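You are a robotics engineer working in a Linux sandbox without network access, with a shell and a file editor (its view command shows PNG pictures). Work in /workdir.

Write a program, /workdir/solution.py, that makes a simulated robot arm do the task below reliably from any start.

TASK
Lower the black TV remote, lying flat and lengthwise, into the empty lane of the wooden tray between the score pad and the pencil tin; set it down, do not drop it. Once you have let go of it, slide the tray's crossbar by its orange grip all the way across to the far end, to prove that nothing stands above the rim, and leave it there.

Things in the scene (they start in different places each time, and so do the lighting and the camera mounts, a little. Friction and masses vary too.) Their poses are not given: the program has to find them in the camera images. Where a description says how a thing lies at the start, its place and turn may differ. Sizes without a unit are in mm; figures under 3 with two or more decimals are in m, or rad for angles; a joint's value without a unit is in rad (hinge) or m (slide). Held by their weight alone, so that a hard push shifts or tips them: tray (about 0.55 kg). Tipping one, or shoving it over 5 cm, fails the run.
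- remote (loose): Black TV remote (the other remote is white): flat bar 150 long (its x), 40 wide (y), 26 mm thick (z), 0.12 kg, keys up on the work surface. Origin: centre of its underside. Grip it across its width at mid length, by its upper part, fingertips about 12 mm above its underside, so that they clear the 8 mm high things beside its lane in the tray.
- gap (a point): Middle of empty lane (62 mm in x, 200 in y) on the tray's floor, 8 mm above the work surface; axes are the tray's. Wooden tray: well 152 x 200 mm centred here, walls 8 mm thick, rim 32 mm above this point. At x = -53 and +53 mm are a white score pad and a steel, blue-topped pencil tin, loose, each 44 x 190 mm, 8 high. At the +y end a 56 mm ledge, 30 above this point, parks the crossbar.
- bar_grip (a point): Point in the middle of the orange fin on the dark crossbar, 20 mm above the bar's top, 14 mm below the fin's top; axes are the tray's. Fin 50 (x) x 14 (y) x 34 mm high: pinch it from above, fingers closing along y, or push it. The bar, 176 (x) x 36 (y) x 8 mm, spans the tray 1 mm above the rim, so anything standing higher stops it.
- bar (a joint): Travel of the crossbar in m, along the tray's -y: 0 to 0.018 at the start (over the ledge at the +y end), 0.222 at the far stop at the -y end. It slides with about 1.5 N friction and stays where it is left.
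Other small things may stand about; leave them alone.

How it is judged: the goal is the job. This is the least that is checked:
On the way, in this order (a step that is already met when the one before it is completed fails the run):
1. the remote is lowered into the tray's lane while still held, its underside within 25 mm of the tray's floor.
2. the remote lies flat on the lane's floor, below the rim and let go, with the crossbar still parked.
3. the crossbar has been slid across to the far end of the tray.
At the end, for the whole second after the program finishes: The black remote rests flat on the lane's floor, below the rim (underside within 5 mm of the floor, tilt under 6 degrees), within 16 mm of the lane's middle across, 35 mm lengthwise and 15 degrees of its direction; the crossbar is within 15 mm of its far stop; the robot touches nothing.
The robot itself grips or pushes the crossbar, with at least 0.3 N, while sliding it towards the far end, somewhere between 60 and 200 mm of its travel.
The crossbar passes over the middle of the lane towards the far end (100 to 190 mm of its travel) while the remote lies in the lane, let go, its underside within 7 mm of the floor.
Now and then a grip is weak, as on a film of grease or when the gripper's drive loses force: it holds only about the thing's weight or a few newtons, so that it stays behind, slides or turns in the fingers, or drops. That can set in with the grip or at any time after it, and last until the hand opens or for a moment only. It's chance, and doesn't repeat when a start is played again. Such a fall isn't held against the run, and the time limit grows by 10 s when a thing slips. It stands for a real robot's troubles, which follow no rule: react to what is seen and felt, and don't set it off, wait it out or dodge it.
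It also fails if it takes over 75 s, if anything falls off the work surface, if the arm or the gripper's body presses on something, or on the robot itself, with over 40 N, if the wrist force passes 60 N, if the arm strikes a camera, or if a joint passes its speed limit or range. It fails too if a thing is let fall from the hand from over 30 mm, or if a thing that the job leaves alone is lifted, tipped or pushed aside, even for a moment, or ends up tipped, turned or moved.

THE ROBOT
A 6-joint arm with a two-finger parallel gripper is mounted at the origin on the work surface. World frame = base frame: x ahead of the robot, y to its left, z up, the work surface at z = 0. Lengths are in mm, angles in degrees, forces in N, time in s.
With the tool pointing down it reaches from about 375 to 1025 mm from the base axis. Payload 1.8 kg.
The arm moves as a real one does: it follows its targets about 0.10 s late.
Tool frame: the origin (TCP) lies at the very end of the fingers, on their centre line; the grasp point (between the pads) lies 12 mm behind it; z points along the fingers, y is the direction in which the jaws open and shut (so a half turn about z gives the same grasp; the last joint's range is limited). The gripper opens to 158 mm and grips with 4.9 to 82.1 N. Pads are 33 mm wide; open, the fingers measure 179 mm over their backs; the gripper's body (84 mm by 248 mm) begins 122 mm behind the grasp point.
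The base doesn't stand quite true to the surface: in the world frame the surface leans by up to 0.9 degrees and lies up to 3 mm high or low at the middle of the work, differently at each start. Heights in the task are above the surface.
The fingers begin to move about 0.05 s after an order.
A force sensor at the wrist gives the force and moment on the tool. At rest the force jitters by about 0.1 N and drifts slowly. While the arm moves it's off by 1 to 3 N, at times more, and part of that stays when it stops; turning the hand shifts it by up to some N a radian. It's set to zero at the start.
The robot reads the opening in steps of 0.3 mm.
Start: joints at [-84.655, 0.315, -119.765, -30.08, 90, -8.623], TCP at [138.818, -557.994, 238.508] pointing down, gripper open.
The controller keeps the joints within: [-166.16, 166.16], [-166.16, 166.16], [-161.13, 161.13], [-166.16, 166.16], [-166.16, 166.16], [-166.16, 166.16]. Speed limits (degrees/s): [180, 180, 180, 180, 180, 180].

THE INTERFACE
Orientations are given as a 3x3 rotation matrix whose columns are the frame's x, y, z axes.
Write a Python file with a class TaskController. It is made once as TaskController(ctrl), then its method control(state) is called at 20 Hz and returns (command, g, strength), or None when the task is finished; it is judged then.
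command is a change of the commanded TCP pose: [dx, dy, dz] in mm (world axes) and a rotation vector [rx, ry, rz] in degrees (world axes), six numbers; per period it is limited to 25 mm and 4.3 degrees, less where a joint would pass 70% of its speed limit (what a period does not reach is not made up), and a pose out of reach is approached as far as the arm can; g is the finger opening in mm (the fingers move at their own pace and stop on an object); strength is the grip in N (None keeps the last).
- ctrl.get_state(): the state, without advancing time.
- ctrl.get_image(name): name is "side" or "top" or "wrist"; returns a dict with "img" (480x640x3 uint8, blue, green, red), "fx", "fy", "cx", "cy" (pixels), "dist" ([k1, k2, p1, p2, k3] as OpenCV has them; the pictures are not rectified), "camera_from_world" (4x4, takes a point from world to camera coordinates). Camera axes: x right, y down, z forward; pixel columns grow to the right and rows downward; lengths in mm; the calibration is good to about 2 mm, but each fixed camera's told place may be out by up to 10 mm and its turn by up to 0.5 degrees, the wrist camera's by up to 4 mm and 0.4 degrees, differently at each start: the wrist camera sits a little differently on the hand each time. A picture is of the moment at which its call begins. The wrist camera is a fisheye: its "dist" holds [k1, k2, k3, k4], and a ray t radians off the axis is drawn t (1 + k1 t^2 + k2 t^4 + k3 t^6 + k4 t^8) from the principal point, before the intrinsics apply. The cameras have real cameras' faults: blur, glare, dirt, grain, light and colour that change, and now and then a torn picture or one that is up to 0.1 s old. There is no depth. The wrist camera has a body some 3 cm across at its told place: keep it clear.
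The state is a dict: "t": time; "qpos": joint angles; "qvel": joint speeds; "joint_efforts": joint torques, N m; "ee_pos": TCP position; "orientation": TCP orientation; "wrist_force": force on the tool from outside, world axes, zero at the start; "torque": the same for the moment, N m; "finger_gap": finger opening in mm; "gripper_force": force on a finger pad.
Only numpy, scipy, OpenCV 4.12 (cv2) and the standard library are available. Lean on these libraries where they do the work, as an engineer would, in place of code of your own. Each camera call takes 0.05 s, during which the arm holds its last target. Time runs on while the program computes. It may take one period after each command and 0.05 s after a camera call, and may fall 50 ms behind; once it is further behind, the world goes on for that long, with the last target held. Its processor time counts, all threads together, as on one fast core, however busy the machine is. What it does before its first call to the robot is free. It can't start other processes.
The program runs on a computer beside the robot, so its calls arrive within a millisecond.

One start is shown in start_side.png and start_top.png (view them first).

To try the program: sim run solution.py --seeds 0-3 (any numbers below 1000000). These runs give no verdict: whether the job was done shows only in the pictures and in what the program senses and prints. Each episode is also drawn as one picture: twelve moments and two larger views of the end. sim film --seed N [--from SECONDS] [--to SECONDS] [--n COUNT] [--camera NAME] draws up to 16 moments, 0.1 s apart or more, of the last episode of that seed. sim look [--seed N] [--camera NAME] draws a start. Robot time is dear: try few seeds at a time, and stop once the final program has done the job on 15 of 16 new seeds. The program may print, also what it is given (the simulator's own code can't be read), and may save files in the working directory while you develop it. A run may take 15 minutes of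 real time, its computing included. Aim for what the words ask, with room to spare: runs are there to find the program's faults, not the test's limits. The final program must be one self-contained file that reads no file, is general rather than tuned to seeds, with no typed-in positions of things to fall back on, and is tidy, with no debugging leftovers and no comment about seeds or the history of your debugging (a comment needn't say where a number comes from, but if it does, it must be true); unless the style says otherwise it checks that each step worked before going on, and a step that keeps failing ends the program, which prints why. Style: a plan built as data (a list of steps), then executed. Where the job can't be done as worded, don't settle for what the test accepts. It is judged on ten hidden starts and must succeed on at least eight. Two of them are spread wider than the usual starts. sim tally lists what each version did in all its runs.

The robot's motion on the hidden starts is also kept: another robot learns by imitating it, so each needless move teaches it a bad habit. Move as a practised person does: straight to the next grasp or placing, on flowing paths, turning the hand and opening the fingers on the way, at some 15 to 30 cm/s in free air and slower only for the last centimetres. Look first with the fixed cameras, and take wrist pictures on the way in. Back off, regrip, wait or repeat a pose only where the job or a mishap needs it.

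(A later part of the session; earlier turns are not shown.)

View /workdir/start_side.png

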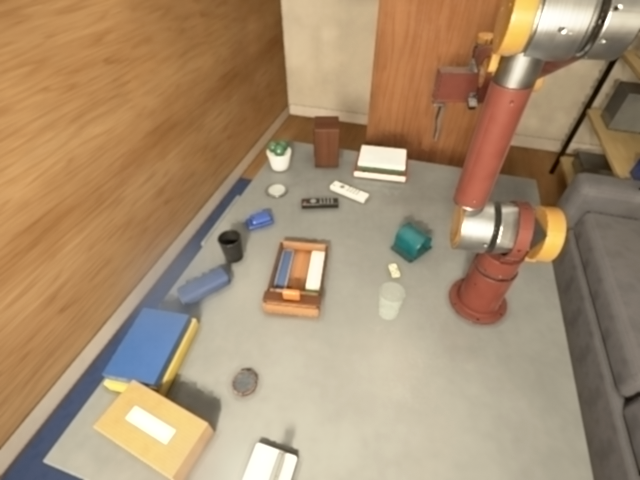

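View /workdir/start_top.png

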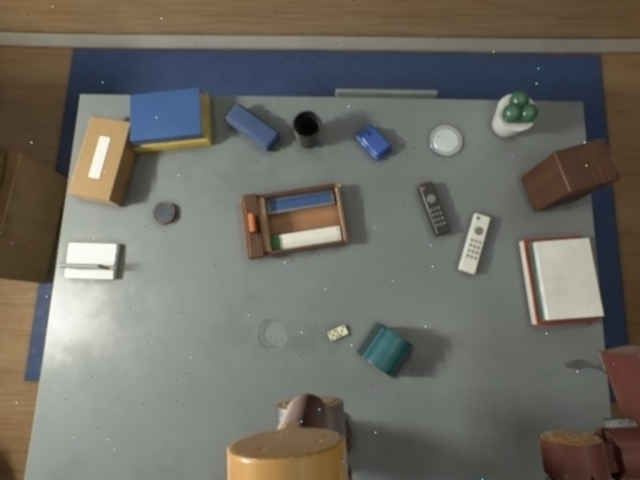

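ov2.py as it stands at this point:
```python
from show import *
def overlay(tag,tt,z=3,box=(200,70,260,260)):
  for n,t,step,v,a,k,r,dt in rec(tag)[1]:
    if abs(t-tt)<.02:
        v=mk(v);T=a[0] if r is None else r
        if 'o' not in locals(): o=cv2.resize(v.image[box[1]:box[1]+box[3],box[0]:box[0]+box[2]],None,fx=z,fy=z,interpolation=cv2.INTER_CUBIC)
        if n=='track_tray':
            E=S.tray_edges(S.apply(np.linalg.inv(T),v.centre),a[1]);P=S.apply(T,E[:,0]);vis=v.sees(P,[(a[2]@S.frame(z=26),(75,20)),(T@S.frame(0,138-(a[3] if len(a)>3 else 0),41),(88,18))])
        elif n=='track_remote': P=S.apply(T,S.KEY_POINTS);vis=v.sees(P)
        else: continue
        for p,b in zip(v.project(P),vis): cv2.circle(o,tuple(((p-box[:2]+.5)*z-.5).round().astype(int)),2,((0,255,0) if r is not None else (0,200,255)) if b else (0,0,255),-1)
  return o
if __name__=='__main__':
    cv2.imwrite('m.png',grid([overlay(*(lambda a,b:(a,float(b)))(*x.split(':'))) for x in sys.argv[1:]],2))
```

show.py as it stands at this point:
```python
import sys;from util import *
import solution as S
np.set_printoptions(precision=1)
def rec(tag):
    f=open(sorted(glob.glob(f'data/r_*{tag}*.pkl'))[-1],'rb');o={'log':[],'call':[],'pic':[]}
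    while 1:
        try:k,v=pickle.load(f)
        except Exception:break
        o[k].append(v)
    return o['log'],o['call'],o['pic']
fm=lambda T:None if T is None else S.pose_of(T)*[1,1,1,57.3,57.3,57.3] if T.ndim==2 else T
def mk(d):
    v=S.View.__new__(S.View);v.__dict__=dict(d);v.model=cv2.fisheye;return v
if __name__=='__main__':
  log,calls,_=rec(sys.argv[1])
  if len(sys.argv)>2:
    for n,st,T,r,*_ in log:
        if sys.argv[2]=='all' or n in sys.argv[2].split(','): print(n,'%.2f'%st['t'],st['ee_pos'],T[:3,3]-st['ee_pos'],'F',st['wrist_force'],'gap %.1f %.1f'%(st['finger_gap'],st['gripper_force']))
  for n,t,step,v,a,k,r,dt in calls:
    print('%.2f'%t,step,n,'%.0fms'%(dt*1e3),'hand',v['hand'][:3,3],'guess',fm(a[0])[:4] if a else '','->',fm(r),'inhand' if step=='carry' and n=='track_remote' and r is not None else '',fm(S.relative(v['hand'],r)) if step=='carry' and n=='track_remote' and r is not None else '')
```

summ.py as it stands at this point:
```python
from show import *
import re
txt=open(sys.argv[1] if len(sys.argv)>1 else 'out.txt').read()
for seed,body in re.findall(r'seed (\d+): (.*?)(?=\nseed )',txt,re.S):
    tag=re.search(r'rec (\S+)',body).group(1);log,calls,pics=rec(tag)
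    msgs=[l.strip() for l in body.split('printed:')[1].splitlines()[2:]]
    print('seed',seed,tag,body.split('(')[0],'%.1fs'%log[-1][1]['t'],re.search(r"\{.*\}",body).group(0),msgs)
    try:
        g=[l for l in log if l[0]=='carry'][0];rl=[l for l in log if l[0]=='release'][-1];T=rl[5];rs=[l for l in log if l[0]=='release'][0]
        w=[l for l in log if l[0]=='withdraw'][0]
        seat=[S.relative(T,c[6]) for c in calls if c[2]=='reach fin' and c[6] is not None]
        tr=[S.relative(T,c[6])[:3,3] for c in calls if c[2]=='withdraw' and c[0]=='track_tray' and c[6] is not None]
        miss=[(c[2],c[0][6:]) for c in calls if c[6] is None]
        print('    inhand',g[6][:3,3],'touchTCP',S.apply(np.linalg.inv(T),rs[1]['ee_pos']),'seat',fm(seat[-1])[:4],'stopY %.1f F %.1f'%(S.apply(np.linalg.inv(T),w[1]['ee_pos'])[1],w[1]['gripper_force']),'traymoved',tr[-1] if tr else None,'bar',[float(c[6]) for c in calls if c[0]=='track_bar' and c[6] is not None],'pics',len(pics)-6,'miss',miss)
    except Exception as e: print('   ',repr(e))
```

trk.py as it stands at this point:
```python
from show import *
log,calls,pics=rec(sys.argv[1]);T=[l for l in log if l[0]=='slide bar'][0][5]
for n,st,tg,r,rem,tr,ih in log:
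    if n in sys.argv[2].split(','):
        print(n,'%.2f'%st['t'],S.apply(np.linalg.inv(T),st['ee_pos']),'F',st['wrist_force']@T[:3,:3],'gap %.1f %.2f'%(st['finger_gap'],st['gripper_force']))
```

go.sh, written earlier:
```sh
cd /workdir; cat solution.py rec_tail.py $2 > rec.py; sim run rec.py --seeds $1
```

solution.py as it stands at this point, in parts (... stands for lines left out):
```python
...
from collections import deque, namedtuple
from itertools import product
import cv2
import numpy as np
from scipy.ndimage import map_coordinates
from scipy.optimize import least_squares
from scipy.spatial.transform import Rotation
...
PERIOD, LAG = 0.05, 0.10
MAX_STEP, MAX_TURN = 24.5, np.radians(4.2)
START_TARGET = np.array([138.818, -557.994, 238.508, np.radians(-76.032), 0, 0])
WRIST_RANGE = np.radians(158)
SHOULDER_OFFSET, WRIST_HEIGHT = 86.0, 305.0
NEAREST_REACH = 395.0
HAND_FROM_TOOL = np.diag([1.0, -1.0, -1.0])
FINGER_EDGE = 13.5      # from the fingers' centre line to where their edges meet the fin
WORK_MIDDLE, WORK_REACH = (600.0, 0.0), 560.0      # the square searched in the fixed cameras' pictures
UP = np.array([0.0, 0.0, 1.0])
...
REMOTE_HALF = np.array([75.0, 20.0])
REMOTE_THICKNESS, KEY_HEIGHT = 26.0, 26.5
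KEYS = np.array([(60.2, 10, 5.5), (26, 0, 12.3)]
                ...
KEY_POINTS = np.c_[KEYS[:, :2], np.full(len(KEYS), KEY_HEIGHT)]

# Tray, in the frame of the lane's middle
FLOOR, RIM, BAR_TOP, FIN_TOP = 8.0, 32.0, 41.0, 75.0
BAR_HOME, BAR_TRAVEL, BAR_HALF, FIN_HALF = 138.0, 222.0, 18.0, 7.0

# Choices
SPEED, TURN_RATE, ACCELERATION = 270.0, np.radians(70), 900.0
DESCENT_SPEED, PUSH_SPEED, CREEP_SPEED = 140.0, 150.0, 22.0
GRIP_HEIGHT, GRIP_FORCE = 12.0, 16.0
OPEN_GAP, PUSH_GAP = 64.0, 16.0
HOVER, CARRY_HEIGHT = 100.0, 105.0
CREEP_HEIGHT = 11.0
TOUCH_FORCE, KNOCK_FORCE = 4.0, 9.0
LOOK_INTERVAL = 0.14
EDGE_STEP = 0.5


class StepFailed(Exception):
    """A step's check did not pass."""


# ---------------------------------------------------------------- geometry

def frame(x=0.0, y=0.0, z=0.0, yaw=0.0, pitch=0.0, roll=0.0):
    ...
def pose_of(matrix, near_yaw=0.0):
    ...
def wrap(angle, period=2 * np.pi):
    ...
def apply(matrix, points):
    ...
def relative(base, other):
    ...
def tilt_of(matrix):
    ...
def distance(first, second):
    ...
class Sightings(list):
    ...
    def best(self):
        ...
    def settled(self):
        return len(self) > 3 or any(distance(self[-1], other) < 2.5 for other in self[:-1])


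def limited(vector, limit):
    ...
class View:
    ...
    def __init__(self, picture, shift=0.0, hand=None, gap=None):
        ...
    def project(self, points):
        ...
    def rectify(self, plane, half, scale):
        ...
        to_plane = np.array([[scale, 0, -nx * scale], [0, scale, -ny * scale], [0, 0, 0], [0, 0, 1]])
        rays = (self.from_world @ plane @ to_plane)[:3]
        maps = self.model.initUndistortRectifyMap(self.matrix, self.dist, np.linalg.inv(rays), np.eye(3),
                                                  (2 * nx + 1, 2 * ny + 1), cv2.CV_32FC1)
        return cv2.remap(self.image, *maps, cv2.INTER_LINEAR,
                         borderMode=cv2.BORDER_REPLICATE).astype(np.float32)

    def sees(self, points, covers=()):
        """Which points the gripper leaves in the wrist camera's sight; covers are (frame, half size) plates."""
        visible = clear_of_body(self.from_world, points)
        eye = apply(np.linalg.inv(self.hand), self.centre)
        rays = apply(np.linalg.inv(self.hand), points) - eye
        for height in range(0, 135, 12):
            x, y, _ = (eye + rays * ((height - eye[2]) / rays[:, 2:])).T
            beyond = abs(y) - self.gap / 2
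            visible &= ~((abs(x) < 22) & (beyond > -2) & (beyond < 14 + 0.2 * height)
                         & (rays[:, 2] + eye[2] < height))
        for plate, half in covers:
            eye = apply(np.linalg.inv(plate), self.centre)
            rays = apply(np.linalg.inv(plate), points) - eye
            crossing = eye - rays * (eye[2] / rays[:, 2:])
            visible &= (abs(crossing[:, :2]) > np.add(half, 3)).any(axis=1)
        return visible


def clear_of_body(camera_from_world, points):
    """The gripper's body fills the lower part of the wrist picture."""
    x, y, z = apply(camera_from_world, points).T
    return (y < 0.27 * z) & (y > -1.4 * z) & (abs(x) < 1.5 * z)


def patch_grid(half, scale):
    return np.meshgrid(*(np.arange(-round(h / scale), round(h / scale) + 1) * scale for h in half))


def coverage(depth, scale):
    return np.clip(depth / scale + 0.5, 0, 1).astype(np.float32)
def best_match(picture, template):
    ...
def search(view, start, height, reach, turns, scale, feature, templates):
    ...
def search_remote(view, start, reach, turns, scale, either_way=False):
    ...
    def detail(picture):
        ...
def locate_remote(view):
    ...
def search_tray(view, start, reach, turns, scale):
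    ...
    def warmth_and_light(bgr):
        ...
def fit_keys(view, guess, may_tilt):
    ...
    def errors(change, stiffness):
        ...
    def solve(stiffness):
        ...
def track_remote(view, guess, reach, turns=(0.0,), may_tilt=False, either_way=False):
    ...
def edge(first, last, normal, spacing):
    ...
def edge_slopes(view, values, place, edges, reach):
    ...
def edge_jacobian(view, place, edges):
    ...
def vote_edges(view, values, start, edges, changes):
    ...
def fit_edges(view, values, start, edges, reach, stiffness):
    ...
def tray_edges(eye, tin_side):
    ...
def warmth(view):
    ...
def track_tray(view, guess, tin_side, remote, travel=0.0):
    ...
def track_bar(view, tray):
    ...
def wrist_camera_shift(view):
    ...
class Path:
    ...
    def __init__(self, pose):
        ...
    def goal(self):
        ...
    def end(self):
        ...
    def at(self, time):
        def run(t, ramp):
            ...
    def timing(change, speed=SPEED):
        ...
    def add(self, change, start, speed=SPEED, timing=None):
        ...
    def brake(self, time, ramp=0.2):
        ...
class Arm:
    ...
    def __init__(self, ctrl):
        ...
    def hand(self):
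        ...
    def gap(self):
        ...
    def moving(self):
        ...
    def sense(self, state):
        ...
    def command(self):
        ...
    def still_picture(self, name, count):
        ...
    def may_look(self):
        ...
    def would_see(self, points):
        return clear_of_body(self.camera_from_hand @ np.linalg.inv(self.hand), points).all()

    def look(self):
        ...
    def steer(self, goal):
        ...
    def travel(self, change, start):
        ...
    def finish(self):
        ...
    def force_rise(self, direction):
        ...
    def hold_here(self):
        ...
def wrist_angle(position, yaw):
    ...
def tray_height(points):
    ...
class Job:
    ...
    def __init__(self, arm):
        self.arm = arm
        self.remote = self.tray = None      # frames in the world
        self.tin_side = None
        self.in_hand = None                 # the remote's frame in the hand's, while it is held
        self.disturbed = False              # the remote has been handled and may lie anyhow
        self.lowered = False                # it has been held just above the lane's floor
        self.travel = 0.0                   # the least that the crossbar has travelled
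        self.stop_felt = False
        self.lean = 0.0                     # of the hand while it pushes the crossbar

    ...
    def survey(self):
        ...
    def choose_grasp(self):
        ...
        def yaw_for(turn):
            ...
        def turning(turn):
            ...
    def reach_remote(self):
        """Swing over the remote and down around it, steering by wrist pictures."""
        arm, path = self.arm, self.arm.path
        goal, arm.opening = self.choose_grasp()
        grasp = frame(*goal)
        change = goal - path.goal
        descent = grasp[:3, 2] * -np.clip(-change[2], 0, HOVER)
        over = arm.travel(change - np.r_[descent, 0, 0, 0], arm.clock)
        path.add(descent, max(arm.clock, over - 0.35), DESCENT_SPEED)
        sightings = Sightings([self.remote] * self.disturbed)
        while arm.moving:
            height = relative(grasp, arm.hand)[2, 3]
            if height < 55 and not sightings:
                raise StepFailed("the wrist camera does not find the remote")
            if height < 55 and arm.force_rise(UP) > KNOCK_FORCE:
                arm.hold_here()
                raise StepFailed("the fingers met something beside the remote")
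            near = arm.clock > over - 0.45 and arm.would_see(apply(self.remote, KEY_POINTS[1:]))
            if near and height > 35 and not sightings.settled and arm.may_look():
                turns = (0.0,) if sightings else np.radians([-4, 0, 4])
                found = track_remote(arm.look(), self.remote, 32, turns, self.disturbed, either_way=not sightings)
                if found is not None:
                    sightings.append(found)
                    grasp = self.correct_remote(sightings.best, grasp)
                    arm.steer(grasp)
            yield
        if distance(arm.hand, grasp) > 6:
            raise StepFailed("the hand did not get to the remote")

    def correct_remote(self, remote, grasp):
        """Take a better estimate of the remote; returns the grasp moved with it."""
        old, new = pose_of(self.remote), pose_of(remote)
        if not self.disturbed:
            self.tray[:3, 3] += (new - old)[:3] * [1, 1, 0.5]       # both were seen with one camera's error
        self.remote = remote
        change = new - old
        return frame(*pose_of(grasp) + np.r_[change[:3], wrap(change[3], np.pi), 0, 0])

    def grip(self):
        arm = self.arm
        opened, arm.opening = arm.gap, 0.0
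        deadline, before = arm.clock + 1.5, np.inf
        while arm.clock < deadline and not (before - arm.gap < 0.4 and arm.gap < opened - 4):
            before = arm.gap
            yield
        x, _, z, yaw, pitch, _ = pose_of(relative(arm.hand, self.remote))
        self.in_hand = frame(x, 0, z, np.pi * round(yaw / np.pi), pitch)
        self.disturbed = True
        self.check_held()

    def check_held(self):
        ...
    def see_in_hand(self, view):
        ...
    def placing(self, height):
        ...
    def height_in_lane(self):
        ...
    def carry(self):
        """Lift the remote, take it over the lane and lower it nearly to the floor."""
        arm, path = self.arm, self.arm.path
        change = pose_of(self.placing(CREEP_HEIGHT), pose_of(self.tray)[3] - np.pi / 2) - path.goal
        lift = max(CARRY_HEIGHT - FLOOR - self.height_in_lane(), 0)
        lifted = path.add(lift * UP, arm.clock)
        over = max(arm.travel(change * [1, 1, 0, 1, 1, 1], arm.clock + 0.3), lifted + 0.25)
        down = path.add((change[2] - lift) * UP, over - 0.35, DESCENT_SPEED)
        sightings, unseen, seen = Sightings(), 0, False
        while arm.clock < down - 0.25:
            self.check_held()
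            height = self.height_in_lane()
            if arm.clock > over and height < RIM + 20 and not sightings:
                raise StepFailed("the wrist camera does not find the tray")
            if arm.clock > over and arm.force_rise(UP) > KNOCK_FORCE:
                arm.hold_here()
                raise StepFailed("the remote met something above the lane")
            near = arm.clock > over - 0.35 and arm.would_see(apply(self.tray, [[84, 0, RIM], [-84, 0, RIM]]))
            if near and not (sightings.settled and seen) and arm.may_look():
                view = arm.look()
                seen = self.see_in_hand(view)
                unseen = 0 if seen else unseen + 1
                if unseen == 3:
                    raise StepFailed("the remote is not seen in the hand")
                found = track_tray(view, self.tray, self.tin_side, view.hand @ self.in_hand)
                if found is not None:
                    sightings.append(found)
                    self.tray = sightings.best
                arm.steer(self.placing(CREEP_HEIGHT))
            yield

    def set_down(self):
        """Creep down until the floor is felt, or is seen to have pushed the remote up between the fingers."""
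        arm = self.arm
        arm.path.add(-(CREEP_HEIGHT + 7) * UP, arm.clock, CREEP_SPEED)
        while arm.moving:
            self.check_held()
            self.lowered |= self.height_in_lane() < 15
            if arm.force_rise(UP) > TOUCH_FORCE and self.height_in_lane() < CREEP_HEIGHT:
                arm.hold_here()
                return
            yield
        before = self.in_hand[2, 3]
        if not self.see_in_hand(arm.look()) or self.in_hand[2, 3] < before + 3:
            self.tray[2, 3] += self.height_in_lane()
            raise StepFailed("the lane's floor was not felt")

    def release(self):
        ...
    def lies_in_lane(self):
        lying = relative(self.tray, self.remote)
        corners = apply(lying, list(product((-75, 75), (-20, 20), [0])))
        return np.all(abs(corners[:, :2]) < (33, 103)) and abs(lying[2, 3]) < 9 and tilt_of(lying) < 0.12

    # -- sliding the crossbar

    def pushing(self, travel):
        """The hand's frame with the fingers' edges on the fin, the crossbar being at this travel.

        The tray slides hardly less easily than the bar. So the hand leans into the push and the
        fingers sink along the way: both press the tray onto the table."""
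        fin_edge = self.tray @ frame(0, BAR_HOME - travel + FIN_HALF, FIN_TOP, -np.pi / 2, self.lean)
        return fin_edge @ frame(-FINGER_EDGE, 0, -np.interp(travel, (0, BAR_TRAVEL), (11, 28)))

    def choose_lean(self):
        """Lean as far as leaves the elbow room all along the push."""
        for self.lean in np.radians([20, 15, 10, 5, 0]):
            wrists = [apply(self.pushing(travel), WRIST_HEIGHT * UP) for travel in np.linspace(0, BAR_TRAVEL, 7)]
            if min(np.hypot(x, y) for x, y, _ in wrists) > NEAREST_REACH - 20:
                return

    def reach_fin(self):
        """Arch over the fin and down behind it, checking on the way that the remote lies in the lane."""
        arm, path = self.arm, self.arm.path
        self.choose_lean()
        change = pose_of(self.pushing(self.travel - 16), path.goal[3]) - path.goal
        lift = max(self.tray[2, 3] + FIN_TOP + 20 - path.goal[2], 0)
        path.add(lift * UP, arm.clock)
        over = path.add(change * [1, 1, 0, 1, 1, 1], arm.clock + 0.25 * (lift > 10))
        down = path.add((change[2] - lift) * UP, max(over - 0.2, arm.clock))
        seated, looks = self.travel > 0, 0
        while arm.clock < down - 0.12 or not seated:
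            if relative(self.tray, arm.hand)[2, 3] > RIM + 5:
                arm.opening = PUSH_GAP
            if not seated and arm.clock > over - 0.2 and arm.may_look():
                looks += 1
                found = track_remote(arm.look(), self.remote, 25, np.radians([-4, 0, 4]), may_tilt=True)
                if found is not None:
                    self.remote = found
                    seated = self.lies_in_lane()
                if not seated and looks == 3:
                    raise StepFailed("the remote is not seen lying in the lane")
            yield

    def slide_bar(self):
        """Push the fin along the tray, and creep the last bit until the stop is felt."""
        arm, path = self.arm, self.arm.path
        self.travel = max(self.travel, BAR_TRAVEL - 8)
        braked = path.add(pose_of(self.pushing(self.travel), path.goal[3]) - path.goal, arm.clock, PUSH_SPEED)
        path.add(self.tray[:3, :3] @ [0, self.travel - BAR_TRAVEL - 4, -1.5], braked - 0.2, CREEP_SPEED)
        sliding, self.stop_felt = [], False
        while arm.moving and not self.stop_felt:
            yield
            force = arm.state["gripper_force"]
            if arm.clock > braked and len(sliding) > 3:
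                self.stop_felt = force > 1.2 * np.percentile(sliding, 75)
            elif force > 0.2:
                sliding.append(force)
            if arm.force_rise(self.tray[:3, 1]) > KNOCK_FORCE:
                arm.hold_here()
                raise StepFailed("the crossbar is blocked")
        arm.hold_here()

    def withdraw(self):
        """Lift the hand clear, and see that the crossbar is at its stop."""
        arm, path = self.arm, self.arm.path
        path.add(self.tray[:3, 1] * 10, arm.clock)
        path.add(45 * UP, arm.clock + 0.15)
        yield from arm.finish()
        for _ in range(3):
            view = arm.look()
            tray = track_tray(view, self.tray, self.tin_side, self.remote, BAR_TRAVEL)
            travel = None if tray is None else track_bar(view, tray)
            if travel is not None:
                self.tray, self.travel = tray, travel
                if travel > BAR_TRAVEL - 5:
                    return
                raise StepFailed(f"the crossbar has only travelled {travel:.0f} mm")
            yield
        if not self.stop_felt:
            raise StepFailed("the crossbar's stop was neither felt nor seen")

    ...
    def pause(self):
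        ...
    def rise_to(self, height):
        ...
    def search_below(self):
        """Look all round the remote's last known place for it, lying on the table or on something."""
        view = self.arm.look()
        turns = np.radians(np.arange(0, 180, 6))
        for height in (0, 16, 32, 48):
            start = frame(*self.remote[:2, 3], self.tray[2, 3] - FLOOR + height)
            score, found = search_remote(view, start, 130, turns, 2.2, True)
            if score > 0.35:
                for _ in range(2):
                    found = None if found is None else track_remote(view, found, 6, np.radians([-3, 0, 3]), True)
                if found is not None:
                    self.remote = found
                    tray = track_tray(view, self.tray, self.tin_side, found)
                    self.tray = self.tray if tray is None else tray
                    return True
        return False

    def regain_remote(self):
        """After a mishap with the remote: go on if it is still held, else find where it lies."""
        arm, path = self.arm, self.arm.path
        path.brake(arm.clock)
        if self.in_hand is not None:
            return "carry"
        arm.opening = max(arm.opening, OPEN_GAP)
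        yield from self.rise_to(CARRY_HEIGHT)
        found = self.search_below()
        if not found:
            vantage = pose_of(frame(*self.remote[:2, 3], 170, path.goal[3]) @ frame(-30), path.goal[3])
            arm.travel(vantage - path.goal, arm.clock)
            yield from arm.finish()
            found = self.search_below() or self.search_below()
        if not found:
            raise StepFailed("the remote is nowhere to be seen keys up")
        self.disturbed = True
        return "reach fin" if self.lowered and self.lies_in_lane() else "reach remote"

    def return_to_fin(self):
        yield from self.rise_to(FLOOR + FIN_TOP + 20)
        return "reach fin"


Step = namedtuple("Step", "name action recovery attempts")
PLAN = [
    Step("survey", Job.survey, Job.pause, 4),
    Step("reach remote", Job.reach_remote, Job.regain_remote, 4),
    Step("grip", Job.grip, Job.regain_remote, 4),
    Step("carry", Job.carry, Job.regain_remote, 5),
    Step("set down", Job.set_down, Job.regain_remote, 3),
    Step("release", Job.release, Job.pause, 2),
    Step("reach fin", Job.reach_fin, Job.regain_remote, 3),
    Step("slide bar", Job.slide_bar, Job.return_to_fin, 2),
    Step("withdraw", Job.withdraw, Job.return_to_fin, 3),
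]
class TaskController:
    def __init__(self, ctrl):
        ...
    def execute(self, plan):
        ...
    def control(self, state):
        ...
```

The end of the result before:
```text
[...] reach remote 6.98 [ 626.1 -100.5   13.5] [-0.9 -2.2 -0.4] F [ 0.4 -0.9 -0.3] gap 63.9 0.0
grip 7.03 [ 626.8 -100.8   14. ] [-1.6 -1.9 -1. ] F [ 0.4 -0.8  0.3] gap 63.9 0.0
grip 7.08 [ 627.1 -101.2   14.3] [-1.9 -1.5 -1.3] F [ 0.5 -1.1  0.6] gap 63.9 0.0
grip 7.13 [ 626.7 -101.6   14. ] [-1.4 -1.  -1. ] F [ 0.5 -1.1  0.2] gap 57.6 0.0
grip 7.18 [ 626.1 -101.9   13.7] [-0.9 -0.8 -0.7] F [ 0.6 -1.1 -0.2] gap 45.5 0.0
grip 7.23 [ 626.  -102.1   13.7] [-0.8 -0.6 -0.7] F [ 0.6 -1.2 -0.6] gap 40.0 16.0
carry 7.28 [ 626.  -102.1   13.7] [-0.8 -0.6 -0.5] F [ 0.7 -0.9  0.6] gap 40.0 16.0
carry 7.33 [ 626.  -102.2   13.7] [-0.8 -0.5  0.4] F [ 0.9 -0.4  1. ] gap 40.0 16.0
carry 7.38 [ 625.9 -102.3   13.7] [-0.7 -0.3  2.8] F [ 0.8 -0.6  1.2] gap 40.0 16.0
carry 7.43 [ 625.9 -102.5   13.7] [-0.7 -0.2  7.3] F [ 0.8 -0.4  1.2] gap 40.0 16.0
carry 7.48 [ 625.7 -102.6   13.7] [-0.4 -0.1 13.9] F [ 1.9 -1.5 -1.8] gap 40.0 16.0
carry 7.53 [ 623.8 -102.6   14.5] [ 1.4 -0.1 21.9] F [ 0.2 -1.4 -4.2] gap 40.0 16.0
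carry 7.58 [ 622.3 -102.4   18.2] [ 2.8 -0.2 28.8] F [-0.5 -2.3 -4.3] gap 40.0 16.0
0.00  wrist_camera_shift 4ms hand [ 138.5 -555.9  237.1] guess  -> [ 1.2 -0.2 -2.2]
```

```bash
cd /workdir; python3 ov2.py 29531:3.04 29532:3.87 904_521:3.41 29532:3.47 29533:$(python3 show.py 29533 | grep track_bar | cut -d' ' -f1) 29534:$(python3 show.py 29534 | grep track_bar | cut -d' ' -f1); python3 -c "
import cv2;i=cv2.imread('m.png');cv2.imwrite('m.png',cv2.resize(i,None,fx=.75,fy=.75))"
```

View /workdir/m.png

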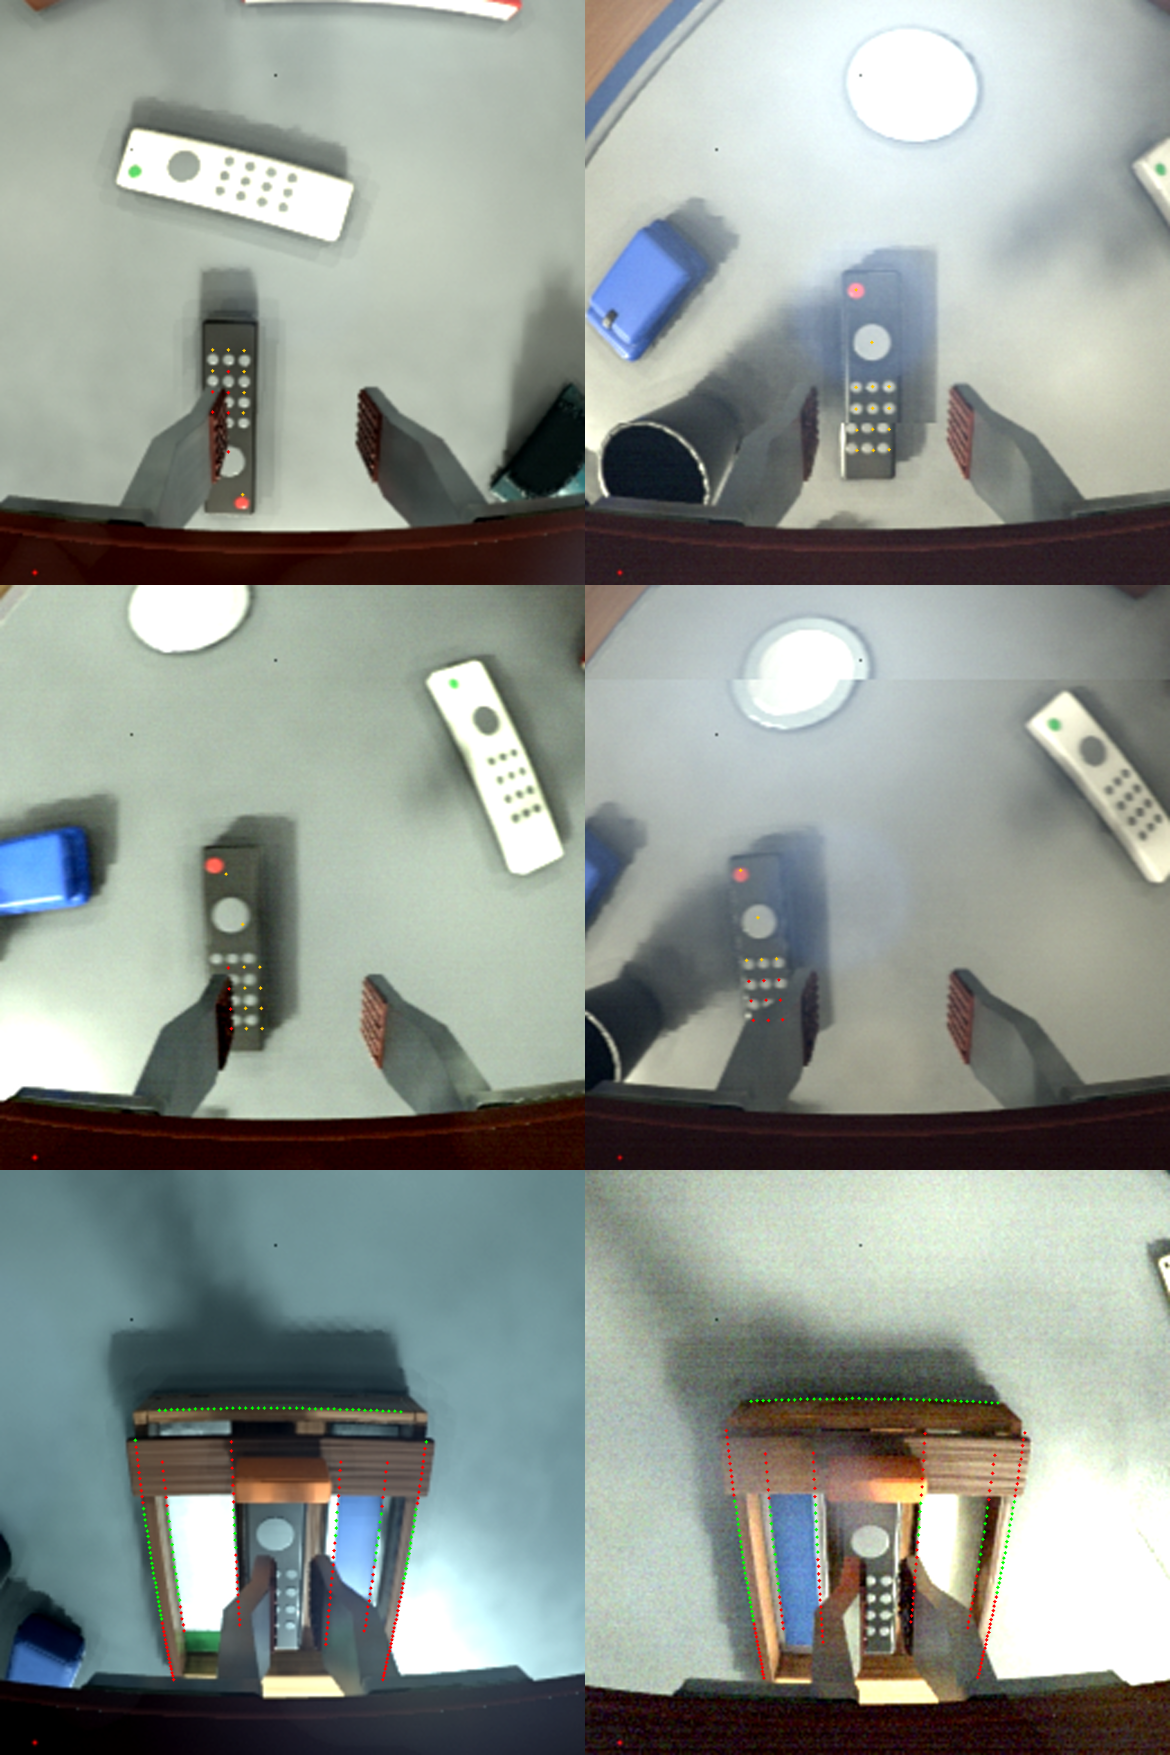

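```bash
cd /workdir; python3 - <<'E'
s=open('solution.py').read()
def between(a,b,new):
    global s
    i=s.index(a);j=s.index(b,i) if b else len(s);s=s[:i]+new+s[j:]
def rep(a,b):
    global s
    assert a in s,a;s=s.replace(a,b)
between("    def sees(self","def patch_grid",'''    def sees(self, points, covers=()):
        return in_sight(self.from_world, self.hand, self.gap, points, covers)


def in_sight(camera_from_world, hand, gap, points, covers=()):
    """Which points the gripper leaves in the wrist camera's sight; covers are (frame, half size) plates."""
    x, y, z = apply(camera_from_world, points).T
    visible = (y < 0.27 * z) & (y > -1.5 * z) & (abs(x) < 1.5 * z)      # the body fills the picture's foot

    def crossings(plane):
        eye = np.linalg.inv(camera_from_world @ plane)[:3, 3]
        local = apply(np.linalg.inv(plane), points)
        xy = eye[:2] + (local - eye)[:, :2] * (eye[2] / (eye[2] - local[:, 2:]))
        return np.where(local[:, 2:] < 0, abs(xy), np.inf)

    for height in range(0, 135, 12):
        x, y = crossings(hand @ frame(z=height)).T
        visible &= (x > 22) | (y < gap / 2 - 2) | (y > gap / 2 + 14 + 0.2 * height)
    for plate, half in covers:
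        visible &= (crossings(plate) > np.add(half, 3)).any(axis=1)
    return visible


''')
rep("""        return clear_of_body(self.camera_from_hand @ np.linalg.inv(self.hand), points).all()""","""        hand = self.hand
        return in_sight(self.camera_from_hand @ np.linalg.inv(hand), hand, self.gap, points)""")
rep("other) < 2.5","other) < 3")
rep("        self.disturbed = False              # the remote has been handled and may lie anyhow\n","""        self.rough = True                   # only a fixed camera has seen them
        self.disturbed = False              # the remote has been handled and may lie anyhow
""")
between("        sightings = Sightings([self.remote] * self.disturbed)","    def grip(self)",'''        seen_from_above = not self.rough and np.linalg.norm(change[:2]) < 40
        sightings = Sightings([self.remote] * (2 if seen_from_above else not self.rough))
        while arm.moving:
            height = relative(grasp, arm.hand)[2, 3]
            if height < 50 and not sightings.settled:
                raise StepFailed("the wrist camera does not find the remote")
            if height < 50 and arm.force_rise(UP) > KNOCK_FORCE:
                arm.hold_here()
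                raise StepFailed("the fingers met something beside the remote")
            if not sightings.settled and arm.may_look() and arm.clock > over - 0.45 and (
                    arm.clock > over or arm.would_see(apply(self.remote, KEY_POINTS)).sum() >= 12):
                found = track_remote(arm.look(), self.remote, 32, SMALL_TURNS, self.disturbed, either_way=self.rough)
                if found is not None:
                    sightings.append(found)
                    old = pose_of(self.remote)
                    self.take_remote(sightings.best)
                    moved = pose_of(self.remote) - old
                    grasp = frame(*path.goal + np.r_[moved[:3], wrap(moved[3], np.pi), 0, 0])
                    arm.steer(grasp)
            yield
        if distance(arm.hand, grasp) > 6:
            raise StepFailed("the hand did not get to the remote")

    def take_remote(self, remote):
        """Adopt a wrist camera's estimate of the remote. The first shows the fixed camera's error at the tray too."""
        if self.rough:
            self.tray[:3, 3] += (remote - self.remote)[:3, 3] * [1, 1, 0.5]
        self.remote, self.rough = remote, False

''')
rep("""        if self.rough:
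            self.tray[:3, 3] +=""","""        if not self.disturbed:
            self.tray[:3, 3] +=""")
rep("Adopt a wrist camera's estimate of the remote. The first shows the fixed camera's error at the tray too.","Adopt the wrist camera's estimate. Until the remote is moved, its correction holds for the tray too.")
rep("25, np.radians([-4, 0, 4])","25, SMALL_TURNS").__class__
rep("EDGE_STEP = 0.5\n","EDGE_STEP = 0.5\nSMALL_TURNS = np.radians([-4, 0, 4])\n")
rep("6, np.radians([-3, 0, 3]), True)","6, SMALL_TURNS, True)")
rep("                    self.remote = found\n                    tray = track_tray","                    self.take_remote(found)\n                    tray = track_tray")
rep("        self.disturbed = True\n        return \"reach fin\"","        return \"reach fin\"")
rep("""            if arm.clock > over and height < RIM + 20 and not sightings:
                raise StepFailed("the wrist camera does not find the tray")
""","""            if arm.clock > over and height < RIM + 25 and not sightings.settled:
                path.brake(arm.clock)       # the floor's height is in doubt: creep from here
                return
""")
rep("arm.clock > over - 0.35 and arm.would_see(apply(self.tray, [[84, 0, RIM], [-84, 0, RIM]]))","arm.clock > over - 0.3")
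rep("        arm.path.add(-(CREEP_HEIGHT + 7) * UP, arm.clock, CREEP_SPEED)\n","""        arm.path.add(pose_of(self.placing(-7), arm.path.goal[3]) - arm.path.goal, arm.clock, CREEP_SPEED)
        yield
""")
rep("""            if arm.force_rise(UP) > TOUCH_FORCE and self.height_in_lane() < CREEP_HEIGHT:
                arm.hold_here()
                return
""","""            if arm.force_rise(UP) > (TOUCH_FORCE if self.height_in_lane() < CREEP_HEIGHT else KNOCK_FORCE):
                arm.hold_here()
                if not self.lowered:
                    raise StepFailed("the remote met something above the lane's floor")
                return
""")
between("    def pushing(self","    def choose_lean",'''    def pushing(self, travel, depth=9.0):
        """The hand's frame with the fingers' edges this deep behind the fin, the crossbar being at this travel."""
        fin_edge = self.tray @ frame(0, BAR_HOME - travel + FIN_HALF, FIN_TOP, -np.pi / 2, self.lean)
        return fin_edge @ frame(-FINGER_EDGE, 0, -depth)

''')
rep("[20, 15, 10, 5, 0]","[25, 20, 15, 10, 5, 0]")
between('        """Push the fin along the tray','        sliding, self.stop_felt','''        """Push the fin along the tray, and creep the last bit until the stop is felt.

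        The tray slides hardly less easily than the bar. So the hand leans into the push and the fingers
        sink along the fin, fastest at first: both press the tray onto the table."""
        arm, path = self.arm, self.arm.path
        start, self.travel = self.travel, max(self.travel, BAR_TRAVEL - 7)
        depth = 9 + (8 + 18 * np.sin(self.lean)) * (self.travel - start) / BAR_TRAVEL
        push = self.pushing(self.travel, depth)
        sinking, ahead = -push[:3, 2], -self.tray[:3, 1]
        braked = path.add(pose_of(push, path.goal[3]) - path.goal, arm.clock, PUSH_SPEED)
        path.add(9 * sinking, arm.clock + 0.15, timing=(0.65, 0.2))
        path.add((BAR_TRAVEL + 14 - self.travel) * ahead + 4 * sinking, braked - 0.2, CREEP_SPEED)
''')
rep("""        path.add(self.tray[:3, 1] * 10, arm.clock)
        path.add(45 * UP, arm.clock + 0.15)
""","""        path.add(self.tray[:3, 1] * 15, arm.clock)
        path.add([0, 0, 50, 0, -path.goal[4], -path.goal[5]], arm.clock + 0.1)
""")
rep("            if travel is not None:\n","            if travel is not None and travel < BAR_TRAVEL + 4:\n")
rep("travel > BAR_TRAVEL - 5","travel > BAR_TRAVEL - 4")
rep("140.0, 150.0, 22.0","140.0, 170.0, 20.0")
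rep("self.tray[2, 3] + FIN_TOP + 20 - path.goal[2]","self.tray[2, 3] + FIN_TOP + 22 - path.goal[2]")
open('solution.py','w').write(s)
E
bash go.sh 7,10,14,15 > out.txt; python3 summ.py;  t=$(grep -m1 " rec " out.txt | awk '{print $2}'); python3 trk.py $t "slide bar,withdraw" | awk 'NR%2==0'
```

```text
seed 7 223084_9098 ran  12.3s {'wrist_N': 5.21, 'joint_speed': 0.31} ['Done.']
    inhand [  0.2   0.  -12.6] touchTCP [ 0.9 -0.4 14.8] seat [  1.6  -0.1  -1.8 -90. ] stopY -52.2 F 2.4 traymoved [ 1.5 -5.   0.5] bar [220.5] pics 6 miss []
seed 10 223084_9101 ran  12.3s {'wrist_N': 8.82, 'joint_speed': 0.36} ['Done.']
    inhand [  0.3   0.  -12.6] touchTCP [ 1.7  0.3 11.3] seat [ 2.  -0.2 -1.4 90. ] stopY -49.2 F 2.6 traymoved [ 0.4 -1.2  0.1] bar [221.0] pics 7 miss [('reach remote', 'remote')]
seed 14 223084_9102 ran  12.3s {'wrist_N': 8.48, 'joint_speed': 0.44} ['Done.']
    inhand [ -0.1   0.  -11.9] touchTCP [ 0.5 -1.3 14.1] seat [ 0.4 -0.  -1.8 90.1] stopY -47.4 F 3.4 traymoved [ 0.2 -0.3  0.2] bar [220.5] pics 6 miss []
seed 15 223084_9104 ran  12.6s {'wrist_N': 5.0, 'joint_speed': 0.41} ['Done.']
    inhand [ -0.4   0.  -12.7] touchTCP [ 0.7  0.5 15.8] seat [ 0.7  1.2 -1.  90.1] stopY -50.6 F 2.4 traymoved [ 0.  -2.6  0.6] bar [221.5] pics 6 miss []
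slide bar 9.25 [  0.8 176.4  77.5] F [-0.1  0.  -3. ] gap 16.1 0.00
slide bar 9.35 [  0.8 176.8  73. ] F [ 0.4  0.2 -2.2] gap 16.1 0.00
slide bar 9.45 [ -0.9 175.4  72.8] F [-0.9  3.1  0.4] gap 16.1 0.00
slide bar 9.55 [ -2.1 160.2  68.1] F [-0.1  0.5 -2. ] gap 16.1 0.00
slide bar 9.65 [ -1.6 145.7  68.6] F [-1.8  2.9 -0.8] gap 16.1 0.85
slide bar 9.75 [  0.6 128.1  68.2] F [-1.   1.6  1.1] gap 16.1 1.38
slide bar 9.85 [  1.6 111.2  67. ] F [-0.8  2.7  2.8] gap 16.1 1.70
slide bar 9.95 [ 2.3 94.2 64.9] F [-0.6  1.1  3.5] gap 16.1 1.73
slide bar 10.05 [ 2.6 77.7 62.8] F [-0.7  2.   2.6] gap 16.1 1.76
slide bar 10.15 [ 2.8 61.  60.7] F [-0.7  1.4  2.8] gap 16.1 1.76
slide bar 10.25 [ 2.9 44.2 59.1] F [-0.7  2.4  3. ] gap 16.1 1.78
slide bar 10.35 [ 2.9 27.3 58. ] F [-1.6  2.1  2.4] gap 16.1 1.80
slide bar 10.45 [ 3.  10.2 56.9] F [-0.2  1.6  3.6] gap 16.1 1.80
slide bar 10.55 [ 3.  -6.9 55.9] F [-0.9  1.2  4.8] gap 16.1 1.78
slide bar 10.65 [  3.  -23.8  54.8] F [-1.6  1.8  4.4] gap 16.1 1.75
slide bar 10.75 [  3.  -37.2  53.7] F [-0.5  0.4  2.9] gap 16.1 1.60
slide bar 10.85 [  2.4 -44.2  52.5] F [0.7 1.1 2.3] gap 16.1 1.35
slide bar 10.95 [  1.3 -46.7  51.2] F [1.4 1.5 1.2] gap 16.1 1.27
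slide bar 11.05 [  0.8 -48.3  50.6] F [1.2 2.  2.2] gap 16.1 1.39
slide bar 11.15 [  0.4 -50.3  49.8] F [0.8 1.6 2.1] gap 16.1 1.40
slide bar 11.25 [  0.1 -51.9  49.3] F [0.5 2.7 2.6] gap 16.1 2.00
withdraw 11.35 [  0.  -53.   49.2] F [-0.4  2.6  4.6] gap 16.1 2.73
withdraw 11.45 [  0.1 -53.4  49.1] F [0.8 1.2 4.2] gap 16.1 2.09
withdraw 11.55 [ -3.6 -50.6  46.5] F [-1.3 -2.  -1.6] gap 16.1 0.00
withdraw 11.65 [ -6.  -43.5  46.5] F [-0.5  0.7 -3.3] gap 16.1 0.00
withdraw 11.75 [ -3.9 -42.3  53.1] F [-0.  -1.8 -1.6] gap 16.1 0.00
withdraw 11.85 [ -3.8 -41.6  63.1] F [ 0.  -0.5 -2.6] gap 16.1 0.00
withdraw 11.95 [ -3.  -40.3  75.9] F [ 0.5  0.9 -0.7] gap 16.1 0.00
withdraw 12.05 [ -2.2 -38.9  87.3] F [-0.6  1.7 -0.6] gap 16.1 0.00
withdraw 12.15 [ -2.2 -38.   94. ] F [-0.3  1.4 -0.6] gap 16.1 0.00
withdraw 12.25 [ -2.6 -38.2  96.1] F [-0.1  0.7 -0.8] gap 16.1 0.00
withdraw 12.35 [ -2.4 -38.7  96.6] F [-0.1 -0.  -1.5] gap 16.1 0.00
```

```bash
cd /workdir; cat > inj.py <<'E'

_Rec=TaskController
class TaskController(_Rec):
    n=0;D=None
    def control(s,st):
        r=super().control(st);j=s.job
        if s.D is None:
            u=(j.tray[0,3]*7.31+j.remote[1,3]*3.77)%1;s.D=DLO+(DHI-DLO)*u;print('drop at',round(s.D))
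        if r is not None and s.step.name=='carry' and s.n<3 and (s.n or (j.in_hand is not None and np.linalg.norm((j.remote-j.tray)[:2,3])<s.D and j.remote[2,3]>40)):
            s.n+=1;return r[0],(45 if s.n<3 else r[1]),r[2]
        return r
E
(echo "DLO,DHI=5,260"; cat inj.py) > inj1.py; bash go.sh 16-23 inj1.py > out.txt; python3 summ.py; grep picture out.txt
```

```text
seed 16 223125_13862 ran  7.1s {'wrist_N': 4.18, 'joint_speed': 0.34} ['drop at 167', '5.1 s, carry: the remote is not between the fingers (opening 44 mm)', '5.6 s, reach remote: the wrist camera does not find the remote', '6.1 s, reach remote: the wrist camera does not find the remote', '6.6 s, reach remote: the wrist camera does not find the remote', '7.1 s, reach remote: the wrist camera does not find the remote', "Giving up: 'reach remote' failed 4 times"]
    IndexError('list index out of range')
seed 17 223125_13864 ran  14.7s {'wrist_N': 5.87, 'joint_speed': 0.41} ['drop at 130', '5.7 s, carry: the remote is not between the fingers (opening 44 mm)', 'Done.']
    inhand [ -0.4   0.  -13.5] touchTCP [ 0.7 15.7 15.6] seat [ -0.1   0.2  -0.9 -89.9] stopY -49.8 F 2.4 traymoved [ 0.5 -3.2  0.7] bar [221.0] pics 7 miss []
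seed 18 223125_13863 ran  9.6s {'wrist_N': 4.5, 'joint_speed': 0.23} ['drop at 91', '4.9 s, carry: the remote is not between the fingers (opening 31 mm)', '8.2 s, carry: the remote is not between the fingers (opening 44 mm)', 'Giving up: the remote is nowhere to be seen keys up']
    IndexError('list index out of range')
seed 19 223125_13865 ran  7.7s {'wrist_N': 3.98, 'joint_speed': 0.47} ['drop at 127', '6.3 s, carry: the remote is not between the fingers (opening 44 mm)', 'Giving up: the remote is nowhere to be seen keys up']
    IndexError('list index out of range')
seed 20 223138_16246 ran  17.7s {'wrist_N': 8.95, 'joint_speed': 0.49} ['drop at 61', '4.5 s, carry: the remote is not between the fingers (opening 36 mm)', '9.1 s, carry: the remote is not between the fingers (opening 44 mm)', 'Done.']
    inhand [  0.8   0.  -12.1] touchTCP [ 1.3  2.8 12.8] seat [ 1.7  1.5 -1.9 89.9] stopY -49.9 F 2.8 traymoved [-0.  -2.   0.7] bar [221.0] pics 11 miss [('reach remote', 'remote'), ('carry', 'tray')]
seed 21 223138_16329 ran  13.4s {'wrist_N': 23.68, 'joint_speed': 0.37} ['drop at 228', '5.9 s, carry: the remote is not between the fingers (opening 44 mm)', '7.8 s, reach remote: the fingers met something beside the remote', '9.7 s, reach remote: the fingers met something beside the remote', '11.6 s, reach remote: the fingers met something beside the remote', '13.4 s, reach remote: the fingers met something beside the remote', "Giving up: 'reach remote' failed 4 times"]
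    IndexError('list index out of range')
seed 22 223142_17290 ran  14.6s {'wrist_N': 7.98, 'joint_speed': 0.28} ['drop at 107', '5.8 s, carry: the remote is not between the fingers (opening 44 mm)', 'Done.']
    inhand [ -0.7   0.  -13.7] touchTCP [ 1.4  0.2 13.9] seat [  2.2   0.2  -1.1 -90. ] stopY -49.3 F 2.6 traymoved [-0.1 -0.4  0.1] bar [220.5] pics 8 miss []
seed 23 223146_17841 ran  14.2s {'wrist_N': 6.87, 'joint_speed': 0.31} ['drop at 101', '5.8 s, carry: the remote is not between the fingers (opening 44 mm)', 'Done.']
    inhand [ -0.6   0.  -12.6] touchTCP [ 2.2 -1.1 21.1] seat [ 0.5  1.6 -1.7 89.9] stopY -50.3 F 2.6 traymoved [ 1.6 -2.7  0.6] bar [221.5] pics 7 miss []
seed 16 drawn, picture: /workdir/pics/film_56_16.png
seed 17 drawn, picture: /workdir/pics/film_56_17.png
seed 18 drawn, picture: /workdir/pics/film_56_18.png
seed 19 drawn, picture: /workdir/pics/film_56_19.png
seed 20 drawn, picture: /workdir/pics/film_56_20.png
seed 21 drawn, picture: /workdir/pics/film_56_21.png
seed 22 drawn, picture: /workdir/pics/film_56_22.png
seed 23 drawn, picture: /workdir/pics/film_56_23.png
```

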